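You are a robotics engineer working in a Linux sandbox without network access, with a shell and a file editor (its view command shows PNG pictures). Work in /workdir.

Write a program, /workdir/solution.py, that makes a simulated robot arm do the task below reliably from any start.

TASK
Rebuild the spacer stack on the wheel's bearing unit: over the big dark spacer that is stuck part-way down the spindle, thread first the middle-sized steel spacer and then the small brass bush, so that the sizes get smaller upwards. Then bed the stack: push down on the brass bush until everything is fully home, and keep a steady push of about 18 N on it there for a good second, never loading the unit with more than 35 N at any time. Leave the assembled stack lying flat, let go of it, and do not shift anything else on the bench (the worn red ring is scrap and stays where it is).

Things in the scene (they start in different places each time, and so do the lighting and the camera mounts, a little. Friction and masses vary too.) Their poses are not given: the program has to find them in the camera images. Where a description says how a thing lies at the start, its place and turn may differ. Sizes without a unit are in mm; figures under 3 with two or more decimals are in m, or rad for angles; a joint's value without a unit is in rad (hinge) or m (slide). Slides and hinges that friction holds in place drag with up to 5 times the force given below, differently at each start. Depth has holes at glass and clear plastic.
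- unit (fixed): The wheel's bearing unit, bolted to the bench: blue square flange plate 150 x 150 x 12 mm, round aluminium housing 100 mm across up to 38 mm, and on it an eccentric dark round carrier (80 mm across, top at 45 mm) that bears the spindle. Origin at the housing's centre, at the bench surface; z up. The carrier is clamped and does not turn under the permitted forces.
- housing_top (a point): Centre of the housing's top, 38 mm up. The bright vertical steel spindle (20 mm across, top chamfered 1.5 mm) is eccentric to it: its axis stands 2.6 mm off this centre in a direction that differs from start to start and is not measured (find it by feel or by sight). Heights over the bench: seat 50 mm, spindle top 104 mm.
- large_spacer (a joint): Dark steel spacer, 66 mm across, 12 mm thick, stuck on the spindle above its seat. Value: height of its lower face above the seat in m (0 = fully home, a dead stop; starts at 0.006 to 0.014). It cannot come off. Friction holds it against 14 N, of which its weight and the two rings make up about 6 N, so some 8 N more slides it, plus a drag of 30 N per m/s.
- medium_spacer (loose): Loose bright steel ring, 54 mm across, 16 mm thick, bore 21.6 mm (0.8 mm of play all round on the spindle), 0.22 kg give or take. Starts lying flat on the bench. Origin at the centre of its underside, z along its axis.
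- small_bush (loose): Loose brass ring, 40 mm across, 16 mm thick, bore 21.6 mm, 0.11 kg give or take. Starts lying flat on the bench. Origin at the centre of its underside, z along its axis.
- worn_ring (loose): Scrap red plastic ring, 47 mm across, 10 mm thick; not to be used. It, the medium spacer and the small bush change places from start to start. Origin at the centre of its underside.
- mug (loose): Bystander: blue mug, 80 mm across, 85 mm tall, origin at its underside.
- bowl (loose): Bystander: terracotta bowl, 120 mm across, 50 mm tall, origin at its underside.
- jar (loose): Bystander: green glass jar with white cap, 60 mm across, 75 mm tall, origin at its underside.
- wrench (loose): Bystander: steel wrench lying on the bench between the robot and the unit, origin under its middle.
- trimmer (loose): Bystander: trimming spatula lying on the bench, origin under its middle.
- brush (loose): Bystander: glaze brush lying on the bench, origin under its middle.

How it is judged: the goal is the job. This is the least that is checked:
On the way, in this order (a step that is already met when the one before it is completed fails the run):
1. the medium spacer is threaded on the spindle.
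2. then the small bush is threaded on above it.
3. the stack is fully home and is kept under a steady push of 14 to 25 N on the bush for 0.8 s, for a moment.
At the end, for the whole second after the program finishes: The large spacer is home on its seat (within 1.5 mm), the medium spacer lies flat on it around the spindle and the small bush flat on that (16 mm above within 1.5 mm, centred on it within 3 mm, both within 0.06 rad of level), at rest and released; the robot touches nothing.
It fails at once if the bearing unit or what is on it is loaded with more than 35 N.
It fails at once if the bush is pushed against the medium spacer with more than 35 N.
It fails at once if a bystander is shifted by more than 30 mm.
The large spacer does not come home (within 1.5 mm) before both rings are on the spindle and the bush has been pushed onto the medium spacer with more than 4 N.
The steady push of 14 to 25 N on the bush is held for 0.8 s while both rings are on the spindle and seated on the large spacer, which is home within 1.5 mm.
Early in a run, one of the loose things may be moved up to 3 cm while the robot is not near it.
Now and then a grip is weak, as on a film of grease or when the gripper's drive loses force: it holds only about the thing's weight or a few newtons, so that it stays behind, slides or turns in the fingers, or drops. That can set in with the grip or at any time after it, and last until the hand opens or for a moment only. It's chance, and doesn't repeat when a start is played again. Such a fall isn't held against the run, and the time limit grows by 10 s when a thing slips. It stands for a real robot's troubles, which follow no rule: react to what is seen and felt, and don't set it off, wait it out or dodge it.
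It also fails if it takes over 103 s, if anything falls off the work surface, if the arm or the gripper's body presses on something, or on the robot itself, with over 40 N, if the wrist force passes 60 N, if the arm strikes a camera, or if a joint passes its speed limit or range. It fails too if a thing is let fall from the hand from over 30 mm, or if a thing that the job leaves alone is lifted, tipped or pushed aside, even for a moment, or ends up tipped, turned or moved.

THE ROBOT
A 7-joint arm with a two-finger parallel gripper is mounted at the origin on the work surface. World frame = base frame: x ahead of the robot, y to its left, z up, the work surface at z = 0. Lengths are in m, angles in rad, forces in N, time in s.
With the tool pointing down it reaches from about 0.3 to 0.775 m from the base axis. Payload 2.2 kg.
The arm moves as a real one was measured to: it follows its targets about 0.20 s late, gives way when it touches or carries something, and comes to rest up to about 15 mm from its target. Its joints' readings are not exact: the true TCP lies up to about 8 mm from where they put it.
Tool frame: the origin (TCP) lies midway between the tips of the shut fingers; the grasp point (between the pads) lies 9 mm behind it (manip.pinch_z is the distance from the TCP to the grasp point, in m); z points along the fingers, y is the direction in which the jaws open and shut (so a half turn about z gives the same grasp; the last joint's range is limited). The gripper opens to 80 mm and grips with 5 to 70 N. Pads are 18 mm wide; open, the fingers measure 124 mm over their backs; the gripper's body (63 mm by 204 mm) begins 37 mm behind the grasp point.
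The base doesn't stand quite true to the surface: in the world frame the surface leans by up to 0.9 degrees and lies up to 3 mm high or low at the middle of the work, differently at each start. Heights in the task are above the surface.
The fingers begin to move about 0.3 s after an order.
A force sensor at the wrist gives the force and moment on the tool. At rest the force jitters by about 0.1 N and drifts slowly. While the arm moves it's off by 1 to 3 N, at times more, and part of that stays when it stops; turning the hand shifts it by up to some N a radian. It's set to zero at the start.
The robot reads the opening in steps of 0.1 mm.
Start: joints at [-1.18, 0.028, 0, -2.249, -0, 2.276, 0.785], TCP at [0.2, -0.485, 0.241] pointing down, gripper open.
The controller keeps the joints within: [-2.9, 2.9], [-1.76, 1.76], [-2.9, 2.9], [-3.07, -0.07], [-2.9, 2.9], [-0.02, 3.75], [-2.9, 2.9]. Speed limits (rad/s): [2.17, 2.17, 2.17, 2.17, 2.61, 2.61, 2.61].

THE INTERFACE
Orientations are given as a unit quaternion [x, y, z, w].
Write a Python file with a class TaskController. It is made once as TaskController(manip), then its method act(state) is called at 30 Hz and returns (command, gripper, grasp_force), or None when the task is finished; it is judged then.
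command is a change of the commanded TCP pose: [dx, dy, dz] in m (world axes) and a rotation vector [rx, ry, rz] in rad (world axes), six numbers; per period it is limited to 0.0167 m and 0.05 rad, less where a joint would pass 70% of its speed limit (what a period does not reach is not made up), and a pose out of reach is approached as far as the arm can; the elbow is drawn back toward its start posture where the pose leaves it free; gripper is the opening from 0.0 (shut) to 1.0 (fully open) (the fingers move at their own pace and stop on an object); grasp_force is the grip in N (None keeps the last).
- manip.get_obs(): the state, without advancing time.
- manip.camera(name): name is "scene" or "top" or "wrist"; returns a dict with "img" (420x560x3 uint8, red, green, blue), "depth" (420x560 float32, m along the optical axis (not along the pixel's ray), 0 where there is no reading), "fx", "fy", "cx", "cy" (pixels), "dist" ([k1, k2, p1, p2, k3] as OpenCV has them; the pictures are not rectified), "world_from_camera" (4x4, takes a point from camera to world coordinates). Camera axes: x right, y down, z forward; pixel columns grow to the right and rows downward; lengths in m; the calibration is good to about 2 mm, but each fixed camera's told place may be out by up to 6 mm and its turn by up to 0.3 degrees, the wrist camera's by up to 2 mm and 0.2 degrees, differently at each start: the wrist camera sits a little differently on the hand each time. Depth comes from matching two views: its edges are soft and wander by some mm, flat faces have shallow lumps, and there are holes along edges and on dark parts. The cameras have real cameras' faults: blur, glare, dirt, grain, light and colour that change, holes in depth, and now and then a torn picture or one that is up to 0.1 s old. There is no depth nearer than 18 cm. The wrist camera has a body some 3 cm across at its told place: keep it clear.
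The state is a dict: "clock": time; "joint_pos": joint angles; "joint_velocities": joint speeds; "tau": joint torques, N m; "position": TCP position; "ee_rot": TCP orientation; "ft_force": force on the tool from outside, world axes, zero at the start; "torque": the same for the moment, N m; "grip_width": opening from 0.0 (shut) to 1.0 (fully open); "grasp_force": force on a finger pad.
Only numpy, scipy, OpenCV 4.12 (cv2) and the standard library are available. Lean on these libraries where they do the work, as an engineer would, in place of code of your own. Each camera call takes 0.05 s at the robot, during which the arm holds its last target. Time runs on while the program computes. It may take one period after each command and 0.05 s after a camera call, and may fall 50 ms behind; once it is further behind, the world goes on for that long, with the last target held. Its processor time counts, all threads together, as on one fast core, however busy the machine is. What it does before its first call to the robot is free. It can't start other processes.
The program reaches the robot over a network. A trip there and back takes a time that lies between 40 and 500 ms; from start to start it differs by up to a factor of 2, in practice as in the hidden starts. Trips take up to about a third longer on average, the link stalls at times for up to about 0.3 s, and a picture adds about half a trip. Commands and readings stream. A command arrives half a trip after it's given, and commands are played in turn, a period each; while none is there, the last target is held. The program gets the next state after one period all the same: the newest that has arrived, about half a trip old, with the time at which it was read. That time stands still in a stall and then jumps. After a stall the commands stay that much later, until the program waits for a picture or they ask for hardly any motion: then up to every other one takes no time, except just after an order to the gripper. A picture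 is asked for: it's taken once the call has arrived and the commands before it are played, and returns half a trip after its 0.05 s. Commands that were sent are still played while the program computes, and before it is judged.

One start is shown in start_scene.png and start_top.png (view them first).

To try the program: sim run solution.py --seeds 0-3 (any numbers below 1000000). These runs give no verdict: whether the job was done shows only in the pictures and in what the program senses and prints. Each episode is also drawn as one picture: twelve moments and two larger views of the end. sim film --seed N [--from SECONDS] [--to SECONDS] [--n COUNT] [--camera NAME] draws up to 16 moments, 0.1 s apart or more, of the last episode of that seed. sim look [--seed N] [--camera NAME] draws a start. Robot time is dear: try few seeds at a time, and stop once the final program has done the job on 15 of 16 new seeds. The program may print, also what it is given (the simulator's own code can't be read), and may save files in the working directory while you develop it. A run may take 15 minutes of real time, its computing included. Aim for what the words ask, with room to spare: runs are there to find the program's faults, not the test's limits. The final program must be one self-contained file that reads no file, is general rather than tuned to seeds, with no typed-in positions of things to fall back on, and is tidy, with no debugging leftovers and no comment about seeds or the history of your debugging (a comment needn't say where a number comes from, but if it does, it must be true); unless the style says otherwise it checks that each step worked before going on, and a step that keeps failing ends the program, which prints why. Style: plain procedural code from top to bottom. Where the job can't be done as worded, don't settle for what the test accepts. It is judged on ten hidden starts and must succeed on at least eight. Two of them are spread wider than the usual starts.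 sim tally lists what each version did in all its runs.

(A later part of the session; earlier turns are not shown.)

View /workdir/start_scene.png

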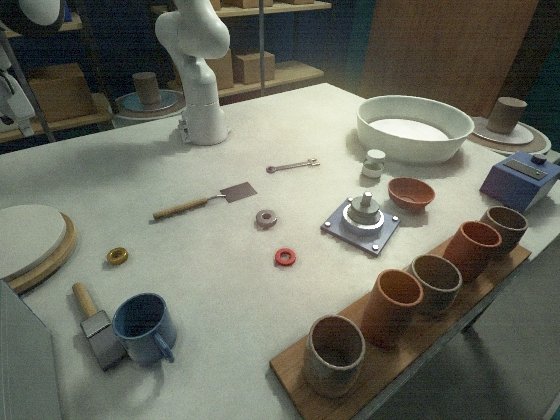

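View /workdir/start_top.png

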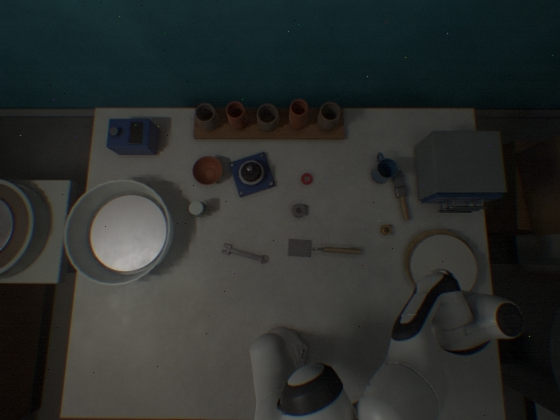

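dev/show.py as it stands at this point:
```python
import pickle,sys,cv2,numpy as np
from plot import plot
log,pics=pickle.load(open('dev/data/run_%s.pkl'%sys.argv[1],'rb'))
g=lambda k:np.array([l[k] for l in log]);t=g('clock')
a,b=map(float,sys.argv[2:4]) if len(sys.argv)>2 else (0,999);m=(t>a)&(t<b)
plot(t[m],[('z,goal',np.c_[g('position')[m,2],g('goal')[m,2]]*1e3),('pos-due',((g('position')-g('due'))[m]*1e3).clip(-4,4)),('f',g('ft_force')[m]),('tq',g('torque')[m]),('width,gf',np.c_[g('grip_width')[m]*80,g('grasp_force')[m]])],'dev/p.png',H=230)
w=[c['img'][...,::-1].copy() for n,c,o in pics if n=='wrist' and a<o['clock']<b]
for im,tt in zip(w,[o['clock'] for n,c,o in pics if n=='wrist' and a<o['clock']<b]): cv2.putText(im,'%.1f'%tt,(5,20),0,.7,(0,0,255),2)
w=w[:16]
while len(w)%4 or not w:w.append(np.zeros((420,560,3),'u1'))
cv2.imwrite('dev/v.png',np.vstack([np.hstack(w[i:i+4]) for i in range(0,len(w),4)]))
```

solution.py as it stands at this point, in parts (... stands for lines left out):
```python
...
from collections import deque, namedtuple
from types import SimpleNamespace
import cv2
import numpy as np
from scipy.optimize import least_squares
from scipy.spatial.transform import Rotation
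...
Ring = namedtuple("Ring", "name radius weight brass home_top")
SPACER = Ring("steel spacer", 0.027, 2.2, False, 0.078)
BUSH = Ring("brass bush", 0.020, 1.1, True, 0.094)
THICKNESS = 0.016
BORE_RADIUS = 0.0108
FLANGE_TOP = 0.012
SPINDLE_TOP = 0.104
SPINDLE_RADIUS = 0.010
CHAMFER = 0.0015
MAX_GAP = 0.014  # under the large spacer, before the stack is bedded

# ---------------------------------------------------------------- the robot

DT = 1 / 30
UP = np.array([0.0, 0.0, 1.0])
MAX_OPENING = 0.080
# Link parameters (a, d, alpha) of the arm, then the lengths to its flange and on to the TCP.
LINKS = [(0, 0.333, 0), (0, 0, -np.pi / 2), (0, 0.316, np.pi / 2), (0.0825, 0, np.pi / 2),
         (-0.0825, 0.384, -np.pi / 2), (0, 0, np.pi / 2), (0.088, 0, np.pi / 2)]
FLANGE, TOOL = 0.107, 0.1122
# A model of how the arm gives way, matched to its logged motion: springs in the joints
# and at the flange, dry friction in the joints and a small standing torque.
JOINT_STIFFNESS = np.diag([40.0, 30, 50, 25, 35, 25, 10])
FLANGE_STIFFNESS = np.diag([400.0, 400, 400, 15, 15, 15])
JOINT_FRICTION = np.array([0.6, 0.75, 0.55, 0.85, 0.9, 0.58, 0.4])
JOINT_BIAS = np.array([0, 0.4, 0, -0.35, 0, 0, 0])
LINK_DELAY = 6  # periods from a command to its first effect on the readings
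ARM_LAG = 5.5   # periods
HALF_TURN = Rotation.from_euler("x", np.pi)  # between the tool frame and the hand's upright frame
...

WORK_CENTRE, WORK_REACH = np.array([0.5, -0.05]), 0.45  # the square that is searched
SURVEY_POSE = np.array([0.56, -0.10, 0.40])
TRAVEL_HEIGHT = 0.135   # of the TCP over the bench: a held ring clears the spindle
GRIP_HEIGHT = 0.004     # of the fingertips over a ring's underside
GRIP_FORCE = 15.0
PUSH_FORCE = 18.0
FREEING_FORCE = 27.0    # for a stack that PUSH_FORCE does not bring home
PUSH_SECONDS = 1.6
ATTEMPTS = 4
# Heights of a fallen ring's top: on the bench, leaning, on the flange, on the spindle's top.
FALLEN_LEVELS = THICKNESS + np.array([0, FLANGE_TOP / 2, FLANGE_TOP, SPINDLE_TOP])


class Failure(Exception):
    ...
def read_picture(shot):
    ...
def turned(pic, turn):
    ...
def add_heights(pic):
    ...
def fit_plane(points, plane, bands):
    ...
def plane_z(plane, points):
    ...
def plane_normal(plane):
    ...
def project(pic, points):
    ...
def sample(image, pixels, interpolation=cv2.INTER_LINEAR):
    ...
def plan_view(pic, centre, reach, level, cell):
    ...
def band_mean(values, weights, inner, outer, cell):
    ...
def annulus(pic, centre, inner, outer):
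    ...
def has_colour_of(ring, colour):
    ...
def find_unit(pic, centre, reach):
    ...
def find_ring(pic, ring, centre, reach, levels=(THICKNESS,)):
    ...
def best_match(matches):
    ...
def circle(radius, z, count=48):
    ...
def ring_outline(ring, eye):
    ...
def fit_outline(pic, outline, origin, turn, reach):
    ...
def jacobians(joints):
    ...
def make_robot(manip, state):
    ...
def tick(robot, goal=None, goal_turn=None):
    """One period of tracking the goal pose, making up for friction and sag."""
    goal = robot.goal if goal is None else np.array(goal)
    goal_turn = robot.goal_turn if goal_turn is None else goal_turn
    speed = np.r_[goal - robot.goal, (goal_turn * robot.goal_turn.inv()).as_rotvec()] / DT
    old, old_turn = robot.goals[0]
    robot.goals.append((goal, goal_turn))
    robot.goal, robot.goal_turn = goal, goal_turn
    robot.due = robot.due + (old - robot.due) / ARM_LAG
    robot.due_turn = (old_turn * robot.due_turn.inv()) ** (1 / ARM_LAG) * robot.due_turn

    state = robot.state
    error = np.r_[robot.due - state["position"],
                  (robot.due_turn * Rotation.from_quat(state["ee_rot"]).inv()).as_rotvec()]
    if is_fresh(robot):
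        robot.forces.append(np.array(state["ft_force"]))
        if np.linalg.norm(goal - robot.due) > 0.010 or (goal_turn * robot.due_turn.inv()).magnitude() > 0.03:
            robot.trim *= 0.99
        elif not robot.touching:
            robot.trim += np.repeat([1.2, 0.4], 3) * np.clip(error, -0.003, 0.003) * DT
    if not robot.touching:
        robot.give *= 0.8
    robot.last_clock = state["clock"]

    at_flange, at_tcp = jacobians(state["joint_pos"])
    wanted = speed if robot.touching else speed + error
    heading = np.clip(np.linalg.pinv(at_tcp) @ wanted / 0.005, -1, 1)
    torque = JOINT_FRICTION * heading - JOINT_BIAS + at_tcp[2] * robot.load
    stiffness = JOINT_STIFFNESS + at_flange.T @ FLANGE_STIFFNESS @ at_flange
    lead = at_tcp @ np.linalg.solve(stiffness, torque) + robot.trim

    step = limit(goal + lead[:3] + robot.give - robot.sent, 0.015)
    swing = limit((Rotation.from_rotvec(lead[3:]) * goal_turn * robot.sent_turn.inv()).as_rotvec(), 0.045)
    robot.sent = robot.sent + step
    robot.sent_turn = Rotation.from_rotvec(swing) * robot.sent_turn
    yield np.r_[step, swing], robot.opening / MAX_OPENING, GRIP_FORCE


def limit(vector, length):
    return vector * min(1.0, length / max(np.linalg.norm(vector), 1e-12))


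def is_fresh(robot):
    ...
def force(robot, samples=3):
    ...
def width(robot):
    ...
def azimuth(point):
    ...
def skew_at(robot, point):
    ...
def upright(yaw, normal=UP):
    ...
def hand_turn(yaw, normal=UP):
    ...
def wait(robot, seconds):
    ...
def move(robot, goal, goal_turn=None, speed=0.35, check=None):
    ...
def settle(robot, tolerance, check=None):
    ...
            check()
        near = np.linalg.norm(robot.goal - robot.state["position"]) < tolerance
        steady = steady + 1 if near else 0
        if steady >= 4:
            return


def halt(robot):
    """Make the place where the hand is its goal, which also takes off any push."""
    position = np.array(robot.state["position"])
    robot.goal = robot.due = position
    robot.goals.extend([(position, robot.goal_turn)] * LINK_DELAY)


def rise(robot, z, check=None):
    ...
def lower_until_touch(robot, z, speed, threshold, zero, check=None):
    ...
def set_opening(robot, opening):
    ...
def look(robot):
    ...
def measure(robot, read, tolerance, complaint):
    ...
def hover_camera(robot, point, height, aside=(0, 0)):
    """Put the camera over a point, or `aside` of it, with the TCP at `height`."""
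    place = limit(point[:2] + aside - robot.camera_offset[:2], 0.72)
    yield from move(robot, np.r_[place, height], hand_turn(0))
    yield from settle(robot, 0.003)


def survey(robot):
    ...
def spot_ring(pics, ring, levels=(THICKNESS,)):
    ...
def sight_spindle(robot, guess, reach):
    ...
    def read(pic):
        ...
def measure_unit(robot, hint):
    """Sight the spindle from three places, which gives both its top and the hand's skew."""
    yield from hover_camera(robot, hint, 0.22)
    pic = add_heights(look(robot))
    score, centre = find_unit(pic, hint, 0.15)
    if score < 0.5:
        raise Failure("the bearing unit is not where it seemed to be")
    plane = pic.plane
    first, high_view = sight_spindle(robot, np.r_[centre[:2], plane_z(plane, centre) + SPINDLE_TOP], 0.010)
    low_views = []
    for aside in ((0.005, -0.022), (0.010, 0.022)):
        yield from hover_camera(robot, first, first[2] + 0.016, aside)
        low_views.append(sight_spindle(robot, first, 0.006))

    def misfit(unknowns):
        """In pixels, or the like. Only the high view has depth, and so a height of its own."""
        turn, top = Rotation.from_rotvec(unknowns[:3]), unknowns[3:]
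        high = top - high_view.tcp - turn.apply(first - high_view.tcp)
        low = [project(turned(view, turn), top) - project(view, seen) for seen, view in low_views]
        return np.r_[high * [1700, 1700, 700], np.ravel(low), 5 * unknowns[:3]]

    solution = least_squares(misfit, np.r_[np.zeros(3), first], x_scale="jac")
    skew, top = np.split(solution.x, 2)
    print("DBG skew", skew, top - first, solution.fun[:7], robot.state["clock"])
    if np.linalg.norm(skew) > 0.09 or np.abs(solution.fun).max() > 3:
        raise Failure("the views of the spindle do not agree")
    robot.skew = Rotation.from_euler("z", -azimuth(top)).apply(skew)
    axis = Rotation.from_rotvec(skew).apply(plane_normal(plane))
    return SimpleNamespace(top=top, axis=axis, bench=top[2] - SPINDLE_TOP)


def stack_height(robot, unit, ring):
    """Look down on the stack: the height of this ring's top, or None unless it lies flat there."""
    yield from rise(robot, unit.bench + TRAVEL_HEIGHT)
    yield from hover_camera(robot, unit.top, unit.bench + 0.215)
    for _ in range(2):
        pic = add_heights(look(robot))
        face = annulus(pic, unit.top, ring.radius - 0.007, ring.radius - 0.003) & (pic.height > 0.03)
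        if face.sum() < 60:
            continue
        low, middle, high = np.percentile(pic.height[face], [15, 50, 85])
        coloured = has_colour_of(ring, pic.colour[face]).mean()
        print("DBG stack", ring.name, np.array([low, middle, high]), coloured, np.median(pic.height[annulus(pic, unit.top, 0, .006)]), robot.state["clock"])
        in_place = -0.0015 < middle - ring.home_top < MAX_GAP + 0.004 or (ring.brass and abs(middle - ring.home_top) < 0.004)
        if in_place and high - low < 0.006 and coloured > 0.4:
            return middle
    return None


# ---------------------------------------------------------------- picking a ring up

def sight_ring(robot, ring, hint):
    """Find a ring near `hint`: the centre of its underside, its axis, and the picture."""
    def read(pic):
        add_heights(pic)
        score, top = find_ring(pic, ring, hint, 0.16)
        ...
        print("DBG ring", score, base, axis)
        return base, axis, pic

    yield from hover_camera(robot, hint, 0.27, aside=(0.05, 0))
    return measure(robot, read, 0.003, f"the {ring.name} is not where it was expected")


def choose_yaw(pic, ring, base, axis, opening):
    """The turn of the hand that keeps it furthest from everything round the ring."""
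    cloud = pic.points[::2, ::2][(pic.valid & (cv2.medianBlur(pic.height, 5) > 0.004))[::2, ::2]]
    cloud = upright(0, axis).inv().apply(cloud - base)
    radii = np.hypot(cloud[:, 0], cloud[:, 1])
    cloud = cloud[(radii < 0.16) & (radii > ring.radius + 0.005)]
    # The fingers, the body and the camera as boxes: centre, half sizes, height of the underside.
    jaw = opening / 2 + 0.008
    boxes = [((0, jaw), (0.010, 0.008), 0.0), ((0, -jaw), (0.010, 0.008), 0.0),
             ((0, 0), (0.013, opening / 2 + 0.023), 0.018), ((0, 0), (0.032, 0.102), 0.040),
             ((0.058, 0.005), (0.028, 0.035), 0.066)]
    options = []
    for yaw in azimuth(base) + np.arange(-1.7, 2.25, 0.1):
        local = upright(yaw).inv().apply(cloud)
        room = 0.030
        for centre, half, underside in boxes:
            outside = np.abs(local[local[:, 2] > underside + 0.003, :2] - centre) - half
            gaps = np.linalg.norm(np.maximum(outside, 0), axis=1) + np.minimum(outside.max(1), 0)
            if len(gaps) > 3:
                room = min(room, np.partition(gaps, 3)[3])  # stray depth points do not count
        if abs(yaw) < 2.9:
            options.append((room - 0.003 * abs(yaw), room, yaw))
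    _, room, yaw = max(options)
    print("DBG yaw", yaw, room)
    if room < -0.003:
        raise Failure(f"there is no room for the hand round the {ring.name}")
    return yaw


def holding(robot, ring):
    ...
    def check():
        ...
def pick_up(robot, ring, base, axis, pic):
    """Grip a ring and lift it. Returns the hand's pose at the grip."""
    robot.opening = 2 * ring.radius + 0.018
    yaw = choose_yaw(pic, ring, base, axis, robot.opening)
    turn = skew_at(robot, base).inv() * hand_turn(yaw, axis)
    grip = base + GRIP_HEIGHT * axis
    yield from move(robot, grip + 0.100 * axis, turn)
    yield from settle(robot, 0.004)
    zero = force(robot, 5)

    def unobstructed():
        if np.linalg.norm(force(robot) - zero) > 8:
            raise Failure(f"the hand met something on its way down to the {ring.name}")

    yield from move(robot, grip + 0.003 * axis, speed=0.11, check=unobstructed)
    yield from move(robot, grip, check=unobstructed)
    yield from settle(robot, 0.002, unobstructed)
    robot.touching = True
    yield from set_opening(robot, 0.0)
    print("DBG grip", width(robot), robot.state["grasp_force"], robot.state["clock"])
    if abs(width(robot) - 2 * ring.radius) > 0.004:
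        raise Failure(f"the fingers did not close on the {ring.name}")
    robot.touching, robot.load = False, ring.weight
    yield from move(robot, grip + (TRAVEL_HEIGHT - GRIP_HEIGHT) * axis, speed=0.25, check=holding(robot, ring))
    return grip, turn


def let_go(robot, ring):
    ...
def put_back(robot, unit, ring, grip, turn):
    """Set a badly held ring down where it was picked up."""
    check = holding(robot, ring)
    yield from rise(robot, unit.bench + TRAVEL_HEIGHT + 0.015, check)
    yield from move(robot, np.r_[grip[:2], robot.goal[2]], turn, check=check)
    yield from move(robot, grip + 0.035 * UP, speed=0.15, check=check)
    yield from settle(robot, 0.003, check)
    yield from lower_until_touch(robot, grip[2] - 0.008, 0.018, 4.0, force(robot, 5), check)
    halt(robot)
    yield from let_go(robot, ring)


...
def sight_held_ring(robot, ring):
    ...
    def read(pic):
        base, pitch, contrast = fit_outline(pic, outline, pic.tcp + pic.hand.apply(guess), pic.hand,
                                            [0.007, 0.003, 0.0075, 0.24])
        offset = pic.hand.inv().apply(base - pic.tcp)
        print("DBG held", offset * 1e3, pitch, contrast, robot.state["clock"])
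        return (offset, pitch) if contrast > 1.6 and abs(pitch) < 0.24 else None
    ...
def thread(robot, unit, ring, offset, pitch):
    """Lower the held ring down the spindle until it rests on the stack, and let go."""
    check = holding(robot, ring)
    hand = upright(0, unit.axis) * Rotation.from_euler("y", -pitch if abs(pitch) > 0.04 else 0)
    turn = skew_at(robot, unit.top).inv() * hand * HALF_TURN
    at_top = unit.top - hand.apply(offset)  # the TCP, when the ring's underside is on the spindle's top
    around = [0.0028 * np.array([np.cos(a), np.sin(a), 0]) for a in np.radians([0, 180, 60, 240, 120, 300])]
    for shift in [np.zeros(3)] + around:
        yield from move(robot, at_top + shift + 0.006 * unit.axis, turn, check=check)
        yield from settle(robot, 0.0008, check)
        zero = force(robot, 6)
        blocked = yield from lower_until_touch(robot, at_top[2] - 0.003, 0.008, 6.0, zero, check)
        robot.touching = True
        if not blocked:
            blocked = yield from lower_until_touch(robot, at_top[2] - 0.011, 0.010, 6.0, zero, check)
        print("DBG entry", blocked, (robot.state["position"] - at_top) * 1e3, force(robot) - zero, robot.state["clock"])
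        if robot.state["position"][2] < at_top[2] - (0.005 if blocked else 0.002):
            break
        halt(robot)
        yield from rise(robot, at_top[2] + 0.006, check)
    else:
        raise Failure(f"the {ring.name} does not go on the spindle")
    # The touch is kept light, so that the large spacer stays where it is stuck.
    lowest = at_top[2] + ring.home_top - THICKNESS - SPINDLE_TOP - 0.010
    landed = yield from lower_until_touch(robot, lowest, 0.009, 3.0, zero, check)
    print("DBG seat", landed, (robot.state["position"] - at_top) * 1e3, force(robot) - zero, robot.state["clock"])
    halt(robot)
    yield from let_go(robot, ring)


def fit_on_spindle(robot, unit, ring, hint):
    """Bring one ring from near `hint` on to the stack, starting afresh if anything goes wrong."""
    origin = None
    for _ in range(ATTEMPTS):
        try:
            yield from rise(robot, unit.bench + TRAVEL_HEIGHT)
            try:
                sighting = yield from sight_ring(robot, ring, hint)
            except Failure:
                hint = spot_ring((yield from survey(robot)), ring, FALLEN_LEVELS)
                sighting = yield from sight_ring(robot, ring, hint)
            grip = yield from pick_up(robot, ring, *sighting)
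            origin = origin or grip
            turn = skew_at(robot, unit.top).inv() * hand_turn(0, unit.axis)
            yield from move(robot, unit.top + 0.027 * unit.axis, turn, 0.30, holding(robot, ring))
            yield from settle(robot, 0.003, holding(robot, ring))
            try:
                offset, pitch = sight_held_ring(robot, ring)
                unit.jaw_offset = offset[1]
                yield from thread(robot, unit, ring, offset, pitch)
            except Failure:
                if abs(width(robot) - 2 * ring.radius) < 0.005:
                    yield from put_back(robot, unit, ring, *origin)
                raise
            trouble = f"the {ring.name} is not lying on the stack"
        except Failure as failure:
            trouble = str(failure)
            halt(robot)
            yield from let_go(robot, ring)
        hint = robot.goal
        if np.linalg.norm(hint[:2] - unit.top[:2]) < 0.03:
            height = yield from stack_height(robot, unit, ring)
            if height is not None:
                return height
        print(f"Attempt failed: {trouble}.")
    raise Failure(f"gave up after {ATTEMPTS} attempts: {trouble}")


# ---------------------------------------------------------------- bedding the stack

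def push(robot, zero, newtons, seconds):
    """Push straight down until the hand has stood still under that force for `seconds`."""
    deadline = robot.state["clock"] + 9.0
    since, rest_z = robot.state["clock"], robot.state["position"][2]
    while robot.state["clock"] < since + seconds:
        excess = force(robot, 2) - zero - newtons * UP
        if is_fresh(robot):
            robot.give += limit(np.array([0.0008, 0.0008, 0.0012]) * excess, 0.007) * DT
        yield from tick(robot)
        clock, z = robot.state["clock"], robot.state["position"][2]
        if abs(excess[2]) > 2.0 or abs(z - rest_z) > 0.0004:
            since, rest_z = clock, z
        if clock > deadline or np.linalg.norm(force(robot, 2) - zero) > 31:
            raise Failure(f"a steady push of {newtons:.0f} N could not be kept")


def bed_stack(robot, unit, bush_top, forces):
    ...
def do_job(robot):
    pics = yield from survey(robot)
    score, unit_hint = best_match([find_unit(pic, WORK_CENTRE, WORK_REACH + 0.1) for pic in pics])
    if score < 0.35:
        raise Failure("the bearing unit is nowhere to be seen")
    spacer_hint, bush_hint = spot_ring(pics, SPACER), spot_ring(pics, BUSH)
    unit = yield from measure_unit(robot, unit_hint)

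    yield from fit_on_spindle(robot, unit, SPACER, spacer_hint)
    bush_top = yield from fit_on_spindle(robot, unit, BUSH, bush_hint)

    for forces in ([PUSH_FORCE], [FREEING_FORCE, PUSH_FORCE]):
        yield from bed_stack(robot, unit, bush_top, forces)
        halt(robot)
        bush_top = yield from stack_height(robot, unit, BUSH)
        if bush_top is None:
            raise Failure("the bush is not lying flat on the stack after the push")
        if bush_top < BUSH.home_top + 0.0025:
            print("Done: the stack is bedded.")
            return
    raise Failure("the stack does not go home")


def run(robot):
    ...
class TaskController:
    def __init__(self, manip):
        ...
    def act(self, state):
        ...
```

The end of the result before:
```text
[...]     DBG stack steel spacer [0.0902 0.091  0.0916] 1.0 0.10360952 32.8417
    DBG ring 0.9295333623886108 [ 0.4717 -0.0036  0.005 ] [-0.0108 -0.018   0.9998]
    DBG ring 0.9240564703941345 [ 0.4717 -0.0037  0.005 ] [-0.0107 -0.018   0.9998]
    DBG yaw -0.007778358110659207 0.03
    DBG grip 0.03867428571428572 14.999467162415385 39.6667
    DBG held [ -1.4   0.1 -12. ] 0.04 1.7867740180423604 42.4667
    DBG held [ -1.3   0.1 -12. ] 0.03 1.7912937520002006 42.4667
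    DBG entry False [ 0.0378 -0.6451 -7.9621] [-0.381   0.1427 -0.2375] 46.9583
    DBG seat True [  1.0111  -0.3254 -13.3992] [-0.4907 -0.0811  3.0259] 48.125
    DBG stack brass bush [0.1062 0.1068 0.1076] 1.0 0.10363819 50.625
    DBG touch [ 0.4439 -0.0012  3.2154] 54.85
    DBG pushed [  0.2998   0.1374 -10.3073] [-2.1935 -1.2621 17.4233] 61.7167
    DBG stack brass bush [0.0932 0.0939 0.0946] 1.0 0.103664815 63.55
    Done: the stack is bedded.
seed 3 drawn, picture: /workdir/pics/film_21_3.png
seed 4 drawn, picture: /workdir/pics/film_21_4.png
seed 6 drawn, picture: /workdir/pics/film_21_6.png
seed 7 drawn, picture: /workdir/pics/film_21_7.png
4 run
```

```bash
cd /workdir; python3 dev/show.py 36303426 31 56; sim film --seed 4 --from 36 --to 44 --n 12 --camera scene
```

View /workdir/dev/p.png

View /workdir/pics/film_21_4.png

```text
picture: /workdir/pics/part_0_4.png
```

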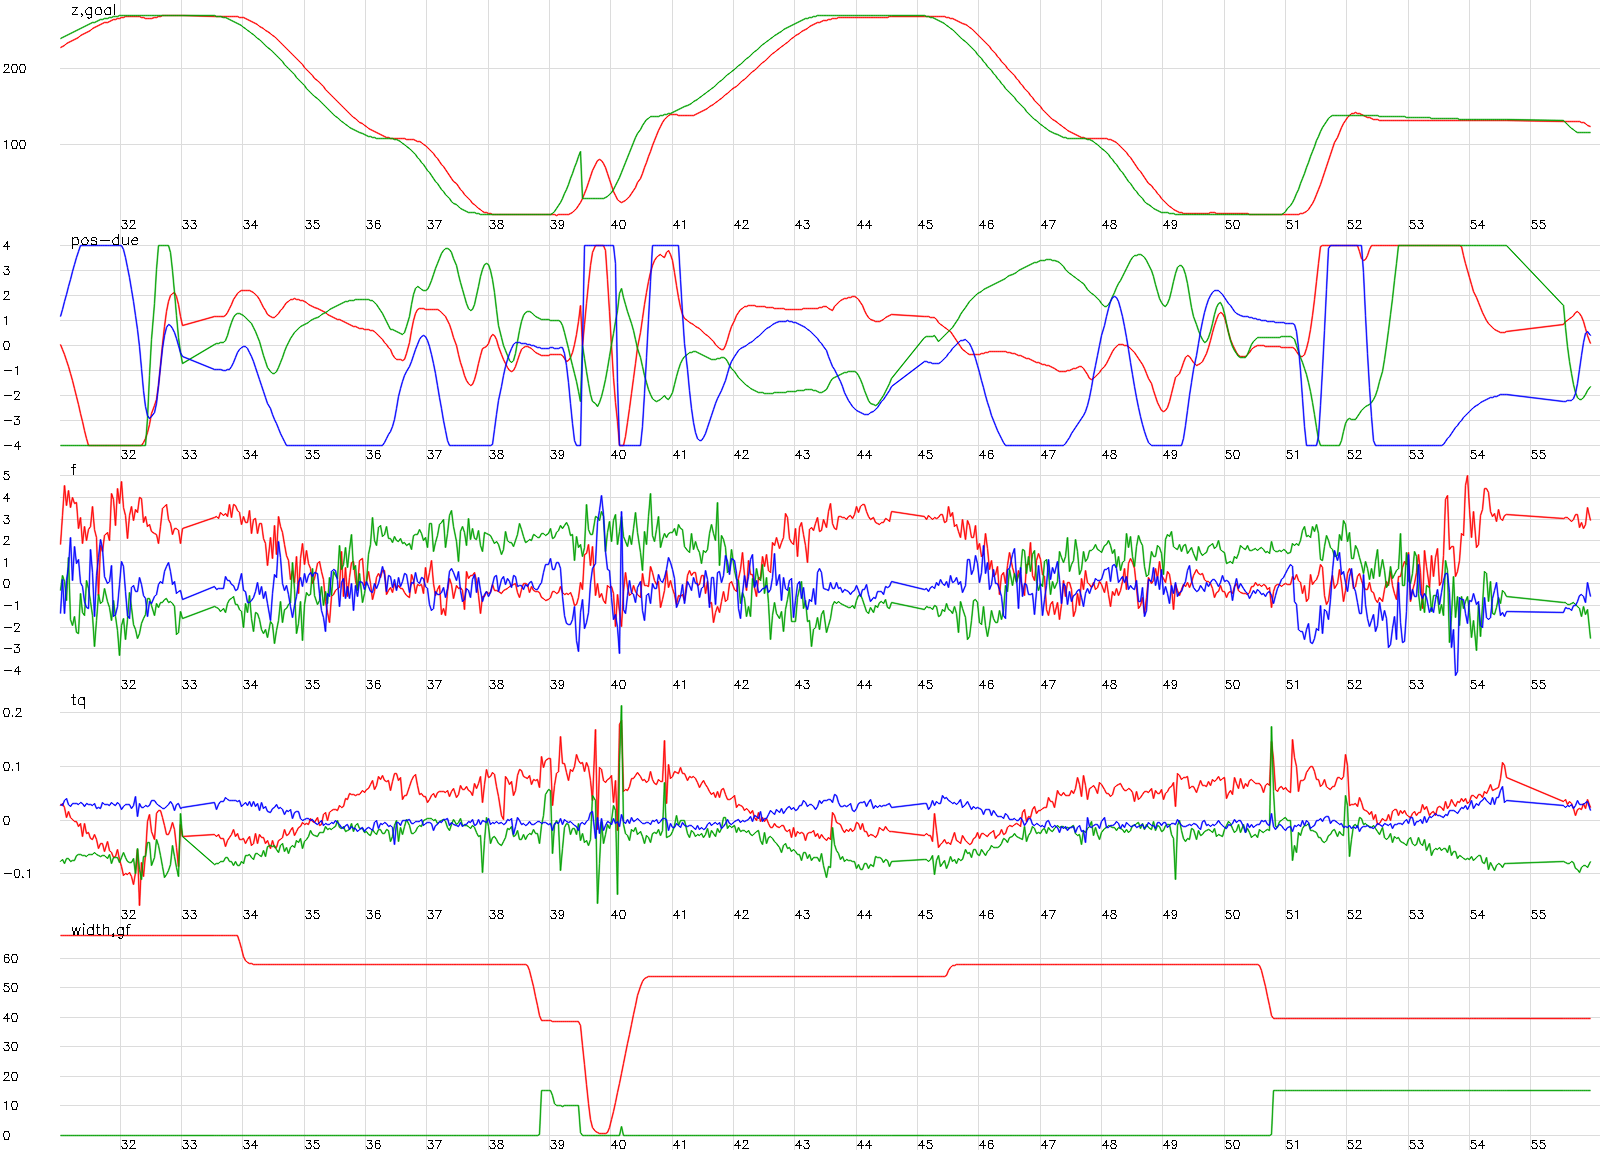

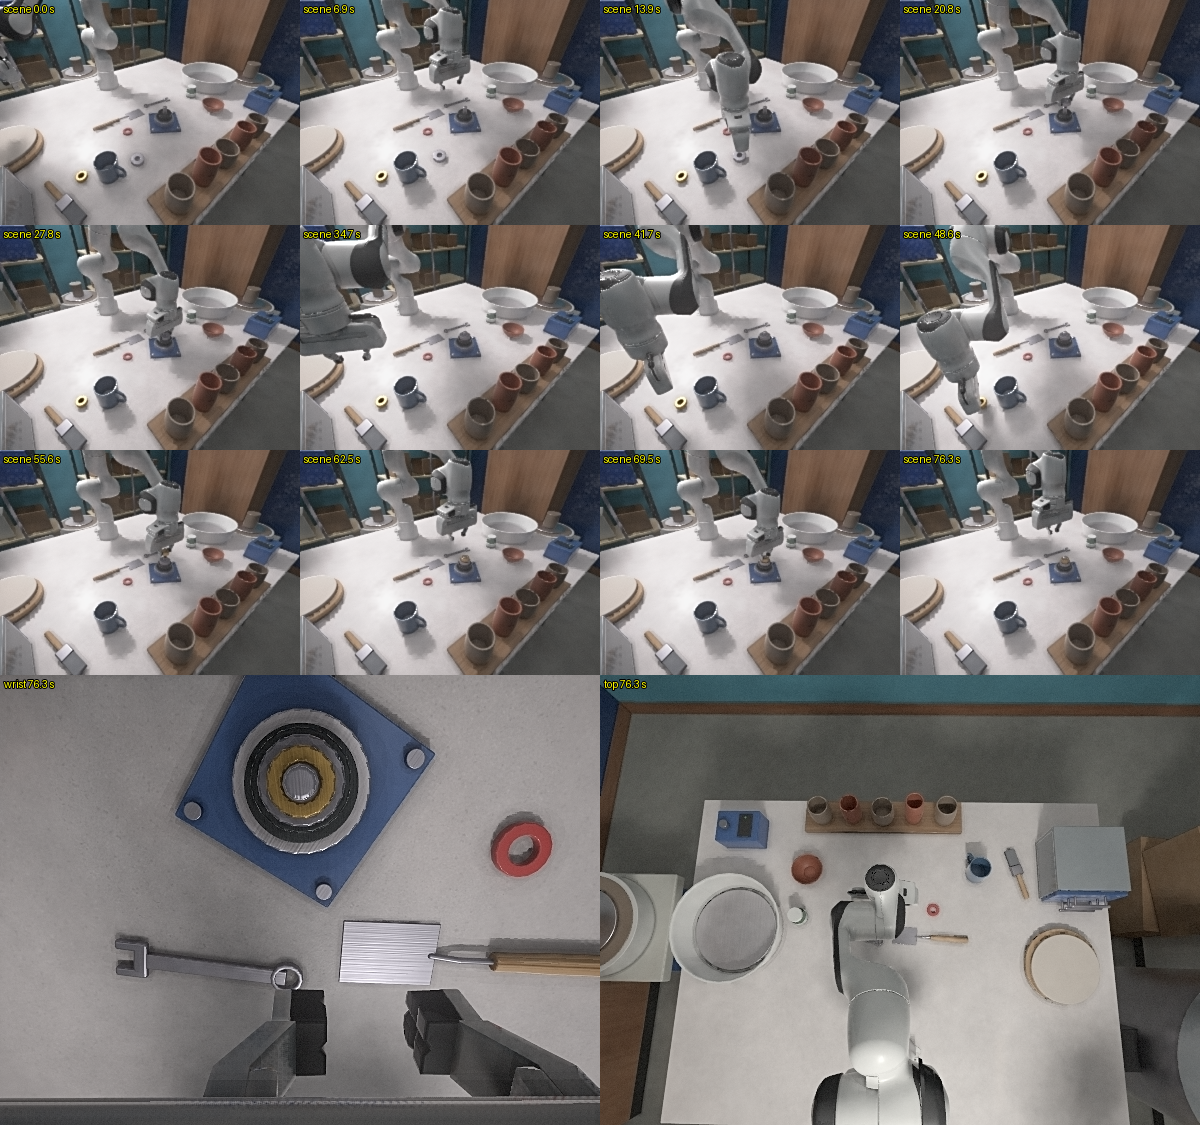

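```bash
cd /workdir; python3 - <<'E'
s=open('solution.py').read()
def rep(a,b):
    global s
    assert s.count(a)==1,a
    s=s.replace(a,b)
rep('''    """Make the place where the hand is its goal, which also takes off any push."""
    position = np.array(robot.state["position"])
    robot.goal = robot.due = position
    robot.goals.extend([(position, robot.goal_turn)] * LINK_DELAY)
''','''    """End a descent: bring the goal back up to where the hand is."""
    z = robot.state["position"][2]
    if z > robot.goal[2]:
        robot.goal = robot.due = np.r_[robot.goal[:2], z]
        robot.goals.extend([(robot.goal, robot.goal_turn)] * LINK_DELAY)
''')
rep('''    heading = np.clip(np.linalg.pinv(at_tcp) @ wanted / 0.005, -1, 1)
''','''    to_joints = np.linalg.pinv(at_tcp)
    heading = np.clip(to_joints @ wanted / 0.005, -1, 1)
''')
rep('''    step = limit(goal + lead[:3] + robot.give - robot.sent, 0.015)
    swing = limit((Rotation.from_rotvec(lead[3:]) * goal_turn * robot.sent_turn.inv()).as_rotvec(), 0.045)
    robot.sent = robot.sent + step
    robot.sent_turn = Rotation.from_rotvec(swing) * robot.sent_turn
    yield np.r_[step, swing], robot.opening / MAX_OPENING, GRIP_FORCE
''','''    # The arm drops what exceeds its limits, so the command stays inside them and catches up later.
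    swing = (Rotation.from_rotvec(lead[3:]) * goal_turn * robot.sent_turn.inv()).as_rotvec()
    command = np.r_[limit(goal + lead[:3] + robot.give - robot.sent, 0.015), limit(swing, 0.045)]
    command /= max(1.0, np.max(np.abs(to_joints @ command) / (0.58 * JOINT_SPEEDS * DT)))
    robot.sent = robot.sent + command[:3]
    robot.sent_turn = Rotation.from_rotvec(command[3:]) * robot.sent_turn
    yield command, robot.opening / MAX_OPENING, GRIP_FORCE
''')
rep("FLANGE, TOOL = 0.107, 0.1122\n","FLANGE, TOOL = 0.107, 0.1122\nJOINT_SPEEDS = np.array([2.17, 2.17, 2.17, 2.17, 2.61, 2.61, 2.61])\n")
rep("MAX_GAP = 0.014  # under the large spacer, before the stack is bedded\n","STUCK_TOP = 0.072  # of the large spacer before the stack is bedded, give or take 4 mm\n")
rep("FREEING_FORCE = 27.0","FREEING_FORCE = 24.0");rep("zero) > 31","zero) > 28")
a=s.index("def stack_height");b=s.index("# ---------------------------------------------------------------- picking")
s=s[:a]+'''def stack_height(robot, unit, ring):
    """Look down on the stack: its height where this ring's face belongs, or None if that is not flat."""
    yield from rise(robot, unit.bench + TRAVEL_HEIGHT)
    yield from hover_camera(robot, unit.top, unit.bench + 0.215)
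    for _ in range(3):
        pic = add_heights(look(robot))
        face = annulus(pic, unit.top, ring.radius - 0.007, ring.radius - 0.003) & (pic.height > 0.03)
        if face.sum() >= 60:
            low, middle, high = np.percentile(pic.height[face], [15, 50, 85])
            print("DBG stack", ring.name, np.array([low, middle, high]), robot.state["clock"])
            if high - low < 0.005:
                return middle
    return None


'''+s[b:]
rep('''def fit_on_spindle(robot, unit, ring, hint):
    """Bring one ring from near `hint` on to the stack, starting afresh if anything goes wrong."""''','''def add_to_stack(robot, unit, ring, hint, stack_top):
    """Bring a ring from near `hint` on to the stack, and return the stack's new height."""''')
a=s.index("    origin = None\n");b=s.index("# ---------------------------------------------------------------- bedding")
s=s[:a]+'''    first_grip = None
    for _ in range(ATTEMPTS):
        try:
            sighting = yield from locate_ring(robot, ring, hint)
            grip = yield from pick_up(robot, ring, *sighting)
            first_grip = first_grip or grip
            yield from carry_and_thread(robot, unit, ring, first_grip)
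            trouble = f"the {ring.name} is not lying on the stack"
        except Failure as failure:
            trouble = str(failure)
        hint = np.array(robot.state["position"])
        halt(robot)
        yield from let_go(robot, ring)
        yield from rise(robot, max(unit.bench + TRAVEL_HEIGHT, hint[2]))
        if np.linalg.norm(hint[:2] - unit.top[:2]) < 0.03:  # even a dropped ring may be on the spindle
            height = yield from stack_height(robot, unit, ring)
            if height is not None and 0.006 < height - stack_top < THICKNESS + 0.007:
                return height
        print(f"Attempt failed: {trouble}.")
    raise Failure(f"gave up after {ATTEMPTS} attempts: {trouble}")


'''+s[b:]
rep("        yield from rise(robot, max(unit.bench + TRAVEL_HEIGHT, hint[2]))\n","        yield from rise(robot, unit.bench + TRAVEL_HEIGHT)\n")
rep('''    yield from rise(robot, unit.bench + TRAVEL_HEIGHT)
    yield from hover_camera(robot, unit.top''','''    yield from hover_camera(robot, unit.top''')
rep('''def add_to_stack(''','''def carry_and_thread(robot, unit, ring, first_grip):
    """Take the held ring to the spindle and down it; failing that, back to the bench."""
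    check = holding(robot, ring)
    turn = skew_at(robot, unit.top).inv() * hand_turn(0, unit.axis)
    yield from move(robot, unit.top + 0.027 * unit.axis, turn, 0.30, check)
    yield from settle(robot, 0.003, check)
    try:
        offset, pitch = sight_held_ring(robot, ring)
        unit.jaw_offset = offset[1]
        yield from thread(robot, unit, ring, offset, pitch)
    except Failure:
        yield from tick(robot)
        check()
        yield from put_back(robot, unit, ring, *first_grip)
        raise


def add_to_stack(''')
rep('''    print("DBG seat", landed, (robot.state["position"] - at_top) * 1e3, force(robot) - zero, robot.state["clock"])
    halt(robot)
    yield from let_go(robot, ring)
''','''    print("DBG seat", landed, (robot.state["position"] - at_top) * 1e3, force(robot) - zero, robot.state["clock"])
''')
rep("until it rests on the stack, and let go.","until it rests on the stack.")
rep('''force(robot, 5), check)
    halt(robot)
    yield from let_go(robot, ring)
''','''force(robot, 5), check)
''')
rep('"""Set a badly held ring down where it was picked up."""','"""Lower a badly held ring on to the bench where it was first picked up."""')
rep('''def choose_yaw(''','''def locate_ring(robot, ring, hint):
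    """Sight a ring near `hint`, or else wherever a new survey shows it."""
    try:
        return (yield from sight_ring(robot, ring, hint))
    except Failure:
        pics = yield from survey(robot)
        return (yield from sight_ring(robot, ring, spot_ring(pics, ring, FALLEN_LEVELS)))


def choose_yaw(''')
rep('''    yield from fit_on_spindle(robot, unit, SPACER, spacer_hint)
    bush_top = yield from fit_on_spindle(robot, unit, BUSH, bush_hint)
''','''    spacer_top = yield from add_to_stack(robot, unit, SPACER, spacer_hint, STUCK_TOP)
    bush_top = yield from add_to_stack(robot, unit, BUSH, bush_hint, spacer_top)
''')
rep('''        halt(robot)
        bush_top = yield from stack_height(robot, unit, BUSH)
        if bush_top is None:''','''        yield from rise(robot, unit.bench + TRAVEL_HEIGHT)
        bush_top = yield from stack_height(robot, unit, BUSH)
        if bush_top is None or bush_top < BUSH.home_top - 0.004:''')
rep("BUSH.home_top + 0.0025","BUSH.home_top + 0.0015")
rep("return SimpleNamespace(top=top, axis=axis, bench=top[2] - SPINDLE_TOP)","return SimpleNamespace(top=top, axis=axis, bench=top[2] - SPINDLE_TOP, jaw_offset=0.0)")
rep("grip + 0.100 * axis","grip + 0.115 * axis")
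rep("contrast > 1.6 and","contrast > 1.4 and")
rep("robot.camera_offset[:2], 0.72)","robot.camera_offset[:2], 0.71)")
open('solution.py','w').write(s)
E
cat > dev/t5.py <<'E'
import pickle,sys,glob;sys.path.insert(0,'.')
from solution import *
np.set_printoptions(precision=3,suppress=True,linewidth=170)
for f in ('36303426','48324835','43244751','198734863'):
    log,pics=pickle.load(open('dev/data/run_%s.pkl'%f,'rb'))
    for n,c,o in pics:
        if n=='top':
            p=add_heights(read_picture(c));P=p.points[p.valid&(p.height>.10)&(p.height<.4)]
            for nm,m in(('box',(P[:,0]>.4)&(P[:,0]<.85)&(P[:,1]<-.4)&(P[:,1]>-.9)),('pots',(P[:,0]>.7)&(P[:,0]<.95)&(abs(P[:,1])<.35))):
                if m.any():print(nm,np.percentile(P[m],[1,99],axis=0).ravel())
    g=lambda k:np.array([l[k] for l in log]);t=g('clock');z=g('position')[:,2];F=g('ft_force')[:,2]
    m=(t>t[-1]-9)&(np.gradient(z)<-1e-4)&(F>4);print('slide force',np.median(F[m]))
    W=[add_heights(read_picture(c)) for n,c,o in pics[1:4]]
    for p in W:
        for r in(SPACER,BUSH):
            s,x=find_ring(p,r,WORK_CENTRE,WORK_REACH);p2=SimpleNamespace(**vars(p));p2.height=p.height.copy();p2.height[np.linalg.norm(p.points[...,:2]-x[:2],axis=-1)<.04]=0
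            s2,x2=find_ring(p2,r,WORK_CENTRE,WORK_REACH,FALLEN_LEVELS);print('  ',r.name,round(s,2),'next best',round(s2,2),x2)
E
python3 dev/t5.py
```

```text
box [ 0.504 -0.774  0.103  0.777 -0.534  0.164]
pots [ 0.759 -0.237  0.096  0.915  0.289  0.178]
slide force 9.09380438036636
   steel spacer 0.96 next best 0.42 [ 0.737 -0.442  0.024]
   brass bush 0.66 next best 0.2 [ 0.395 -0.52   0.034]
   steel spacer 0.31 next best 0.31 [ 0.718 -0.436  0.013]
   brass bush 0.28 next best 0.34 [ 0.836 -0.027  0.018]
   steel spacer 0.97 next best 0.69 [0.476 0.343 0.011]
   brass bush 0.92 next best 0.13 [ 0.35  -0.499  0.023]
box [ 0.505 -0.779  0.107  0.778 -0.537  0.169]
pots [ 0.834 -0.212  0.101  0.91   0.281  0.143]
slide force 8.626328898350561
   steel spacer 0.96 next best 0.72 [0.44  0.366 0.037]
   brass bush 0.89 next best 0.18 [ 0.425 -0.562  0.027]
   steel spacer 0.69 next best 0.34 [ 0.654 -0.404  0.018]
   brass bush 0.17 next best 0.25 [0.884 0.126 0.022]
   steel spacer 0.97 next best 0.65 [0.434 0.353 0.016]
   brass bush 0.91 next best 0.16 [0.434 0.349 0.016]
box [ 0.506 -0.78   0.097  0.779 -0.54   0.161]
pots [ 0.743 -0.227  0.106  0.913  0.323  0.214]
slide force 8.458779965617437
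   steel spacer 0.95 next best 0.75 [0.426 0.322 0.037]
   brass bush 0.42 next best 0.26 [ 0.368 -0.499  0.014]
   steel spacer 0.45 next best 0.43 [0.945 0.136 0.022]
   brass bush 0.22 next best 0.22 [0.91  0.323 0.035]
   steel spacer 0.97 next best 0.63 [0.43  0.305 0.029]
   brass bush 0.92 next best 0.16 [ 0.363 -0.499  0.017]
box [ 0.505 -0.781  0.102  0.777 -0.54   0.167]
pots [ 0.726 -0.292  0.103  0.915  0.325  0.186]
slide force 8.185209967505118
   steel spacer 0.94 next best 0.79 [0.464 0.345 0.023]
   brass bush 0.89 next best 0.2 [ 0.419 -0.561  0.014]
   steel spacer 0.42 next best 0.29 [ 0.663 -0.422  0.015]
   brass bush 0.65 next best 0.37 [ 0.833 -0.039  0.03 ]
   steel spacer 0.97 next best 0.77 [0.468 0.335 0.022]
   brass bush 0.94 next best 0.22 [ 0.351 -0.499  0.013]
```

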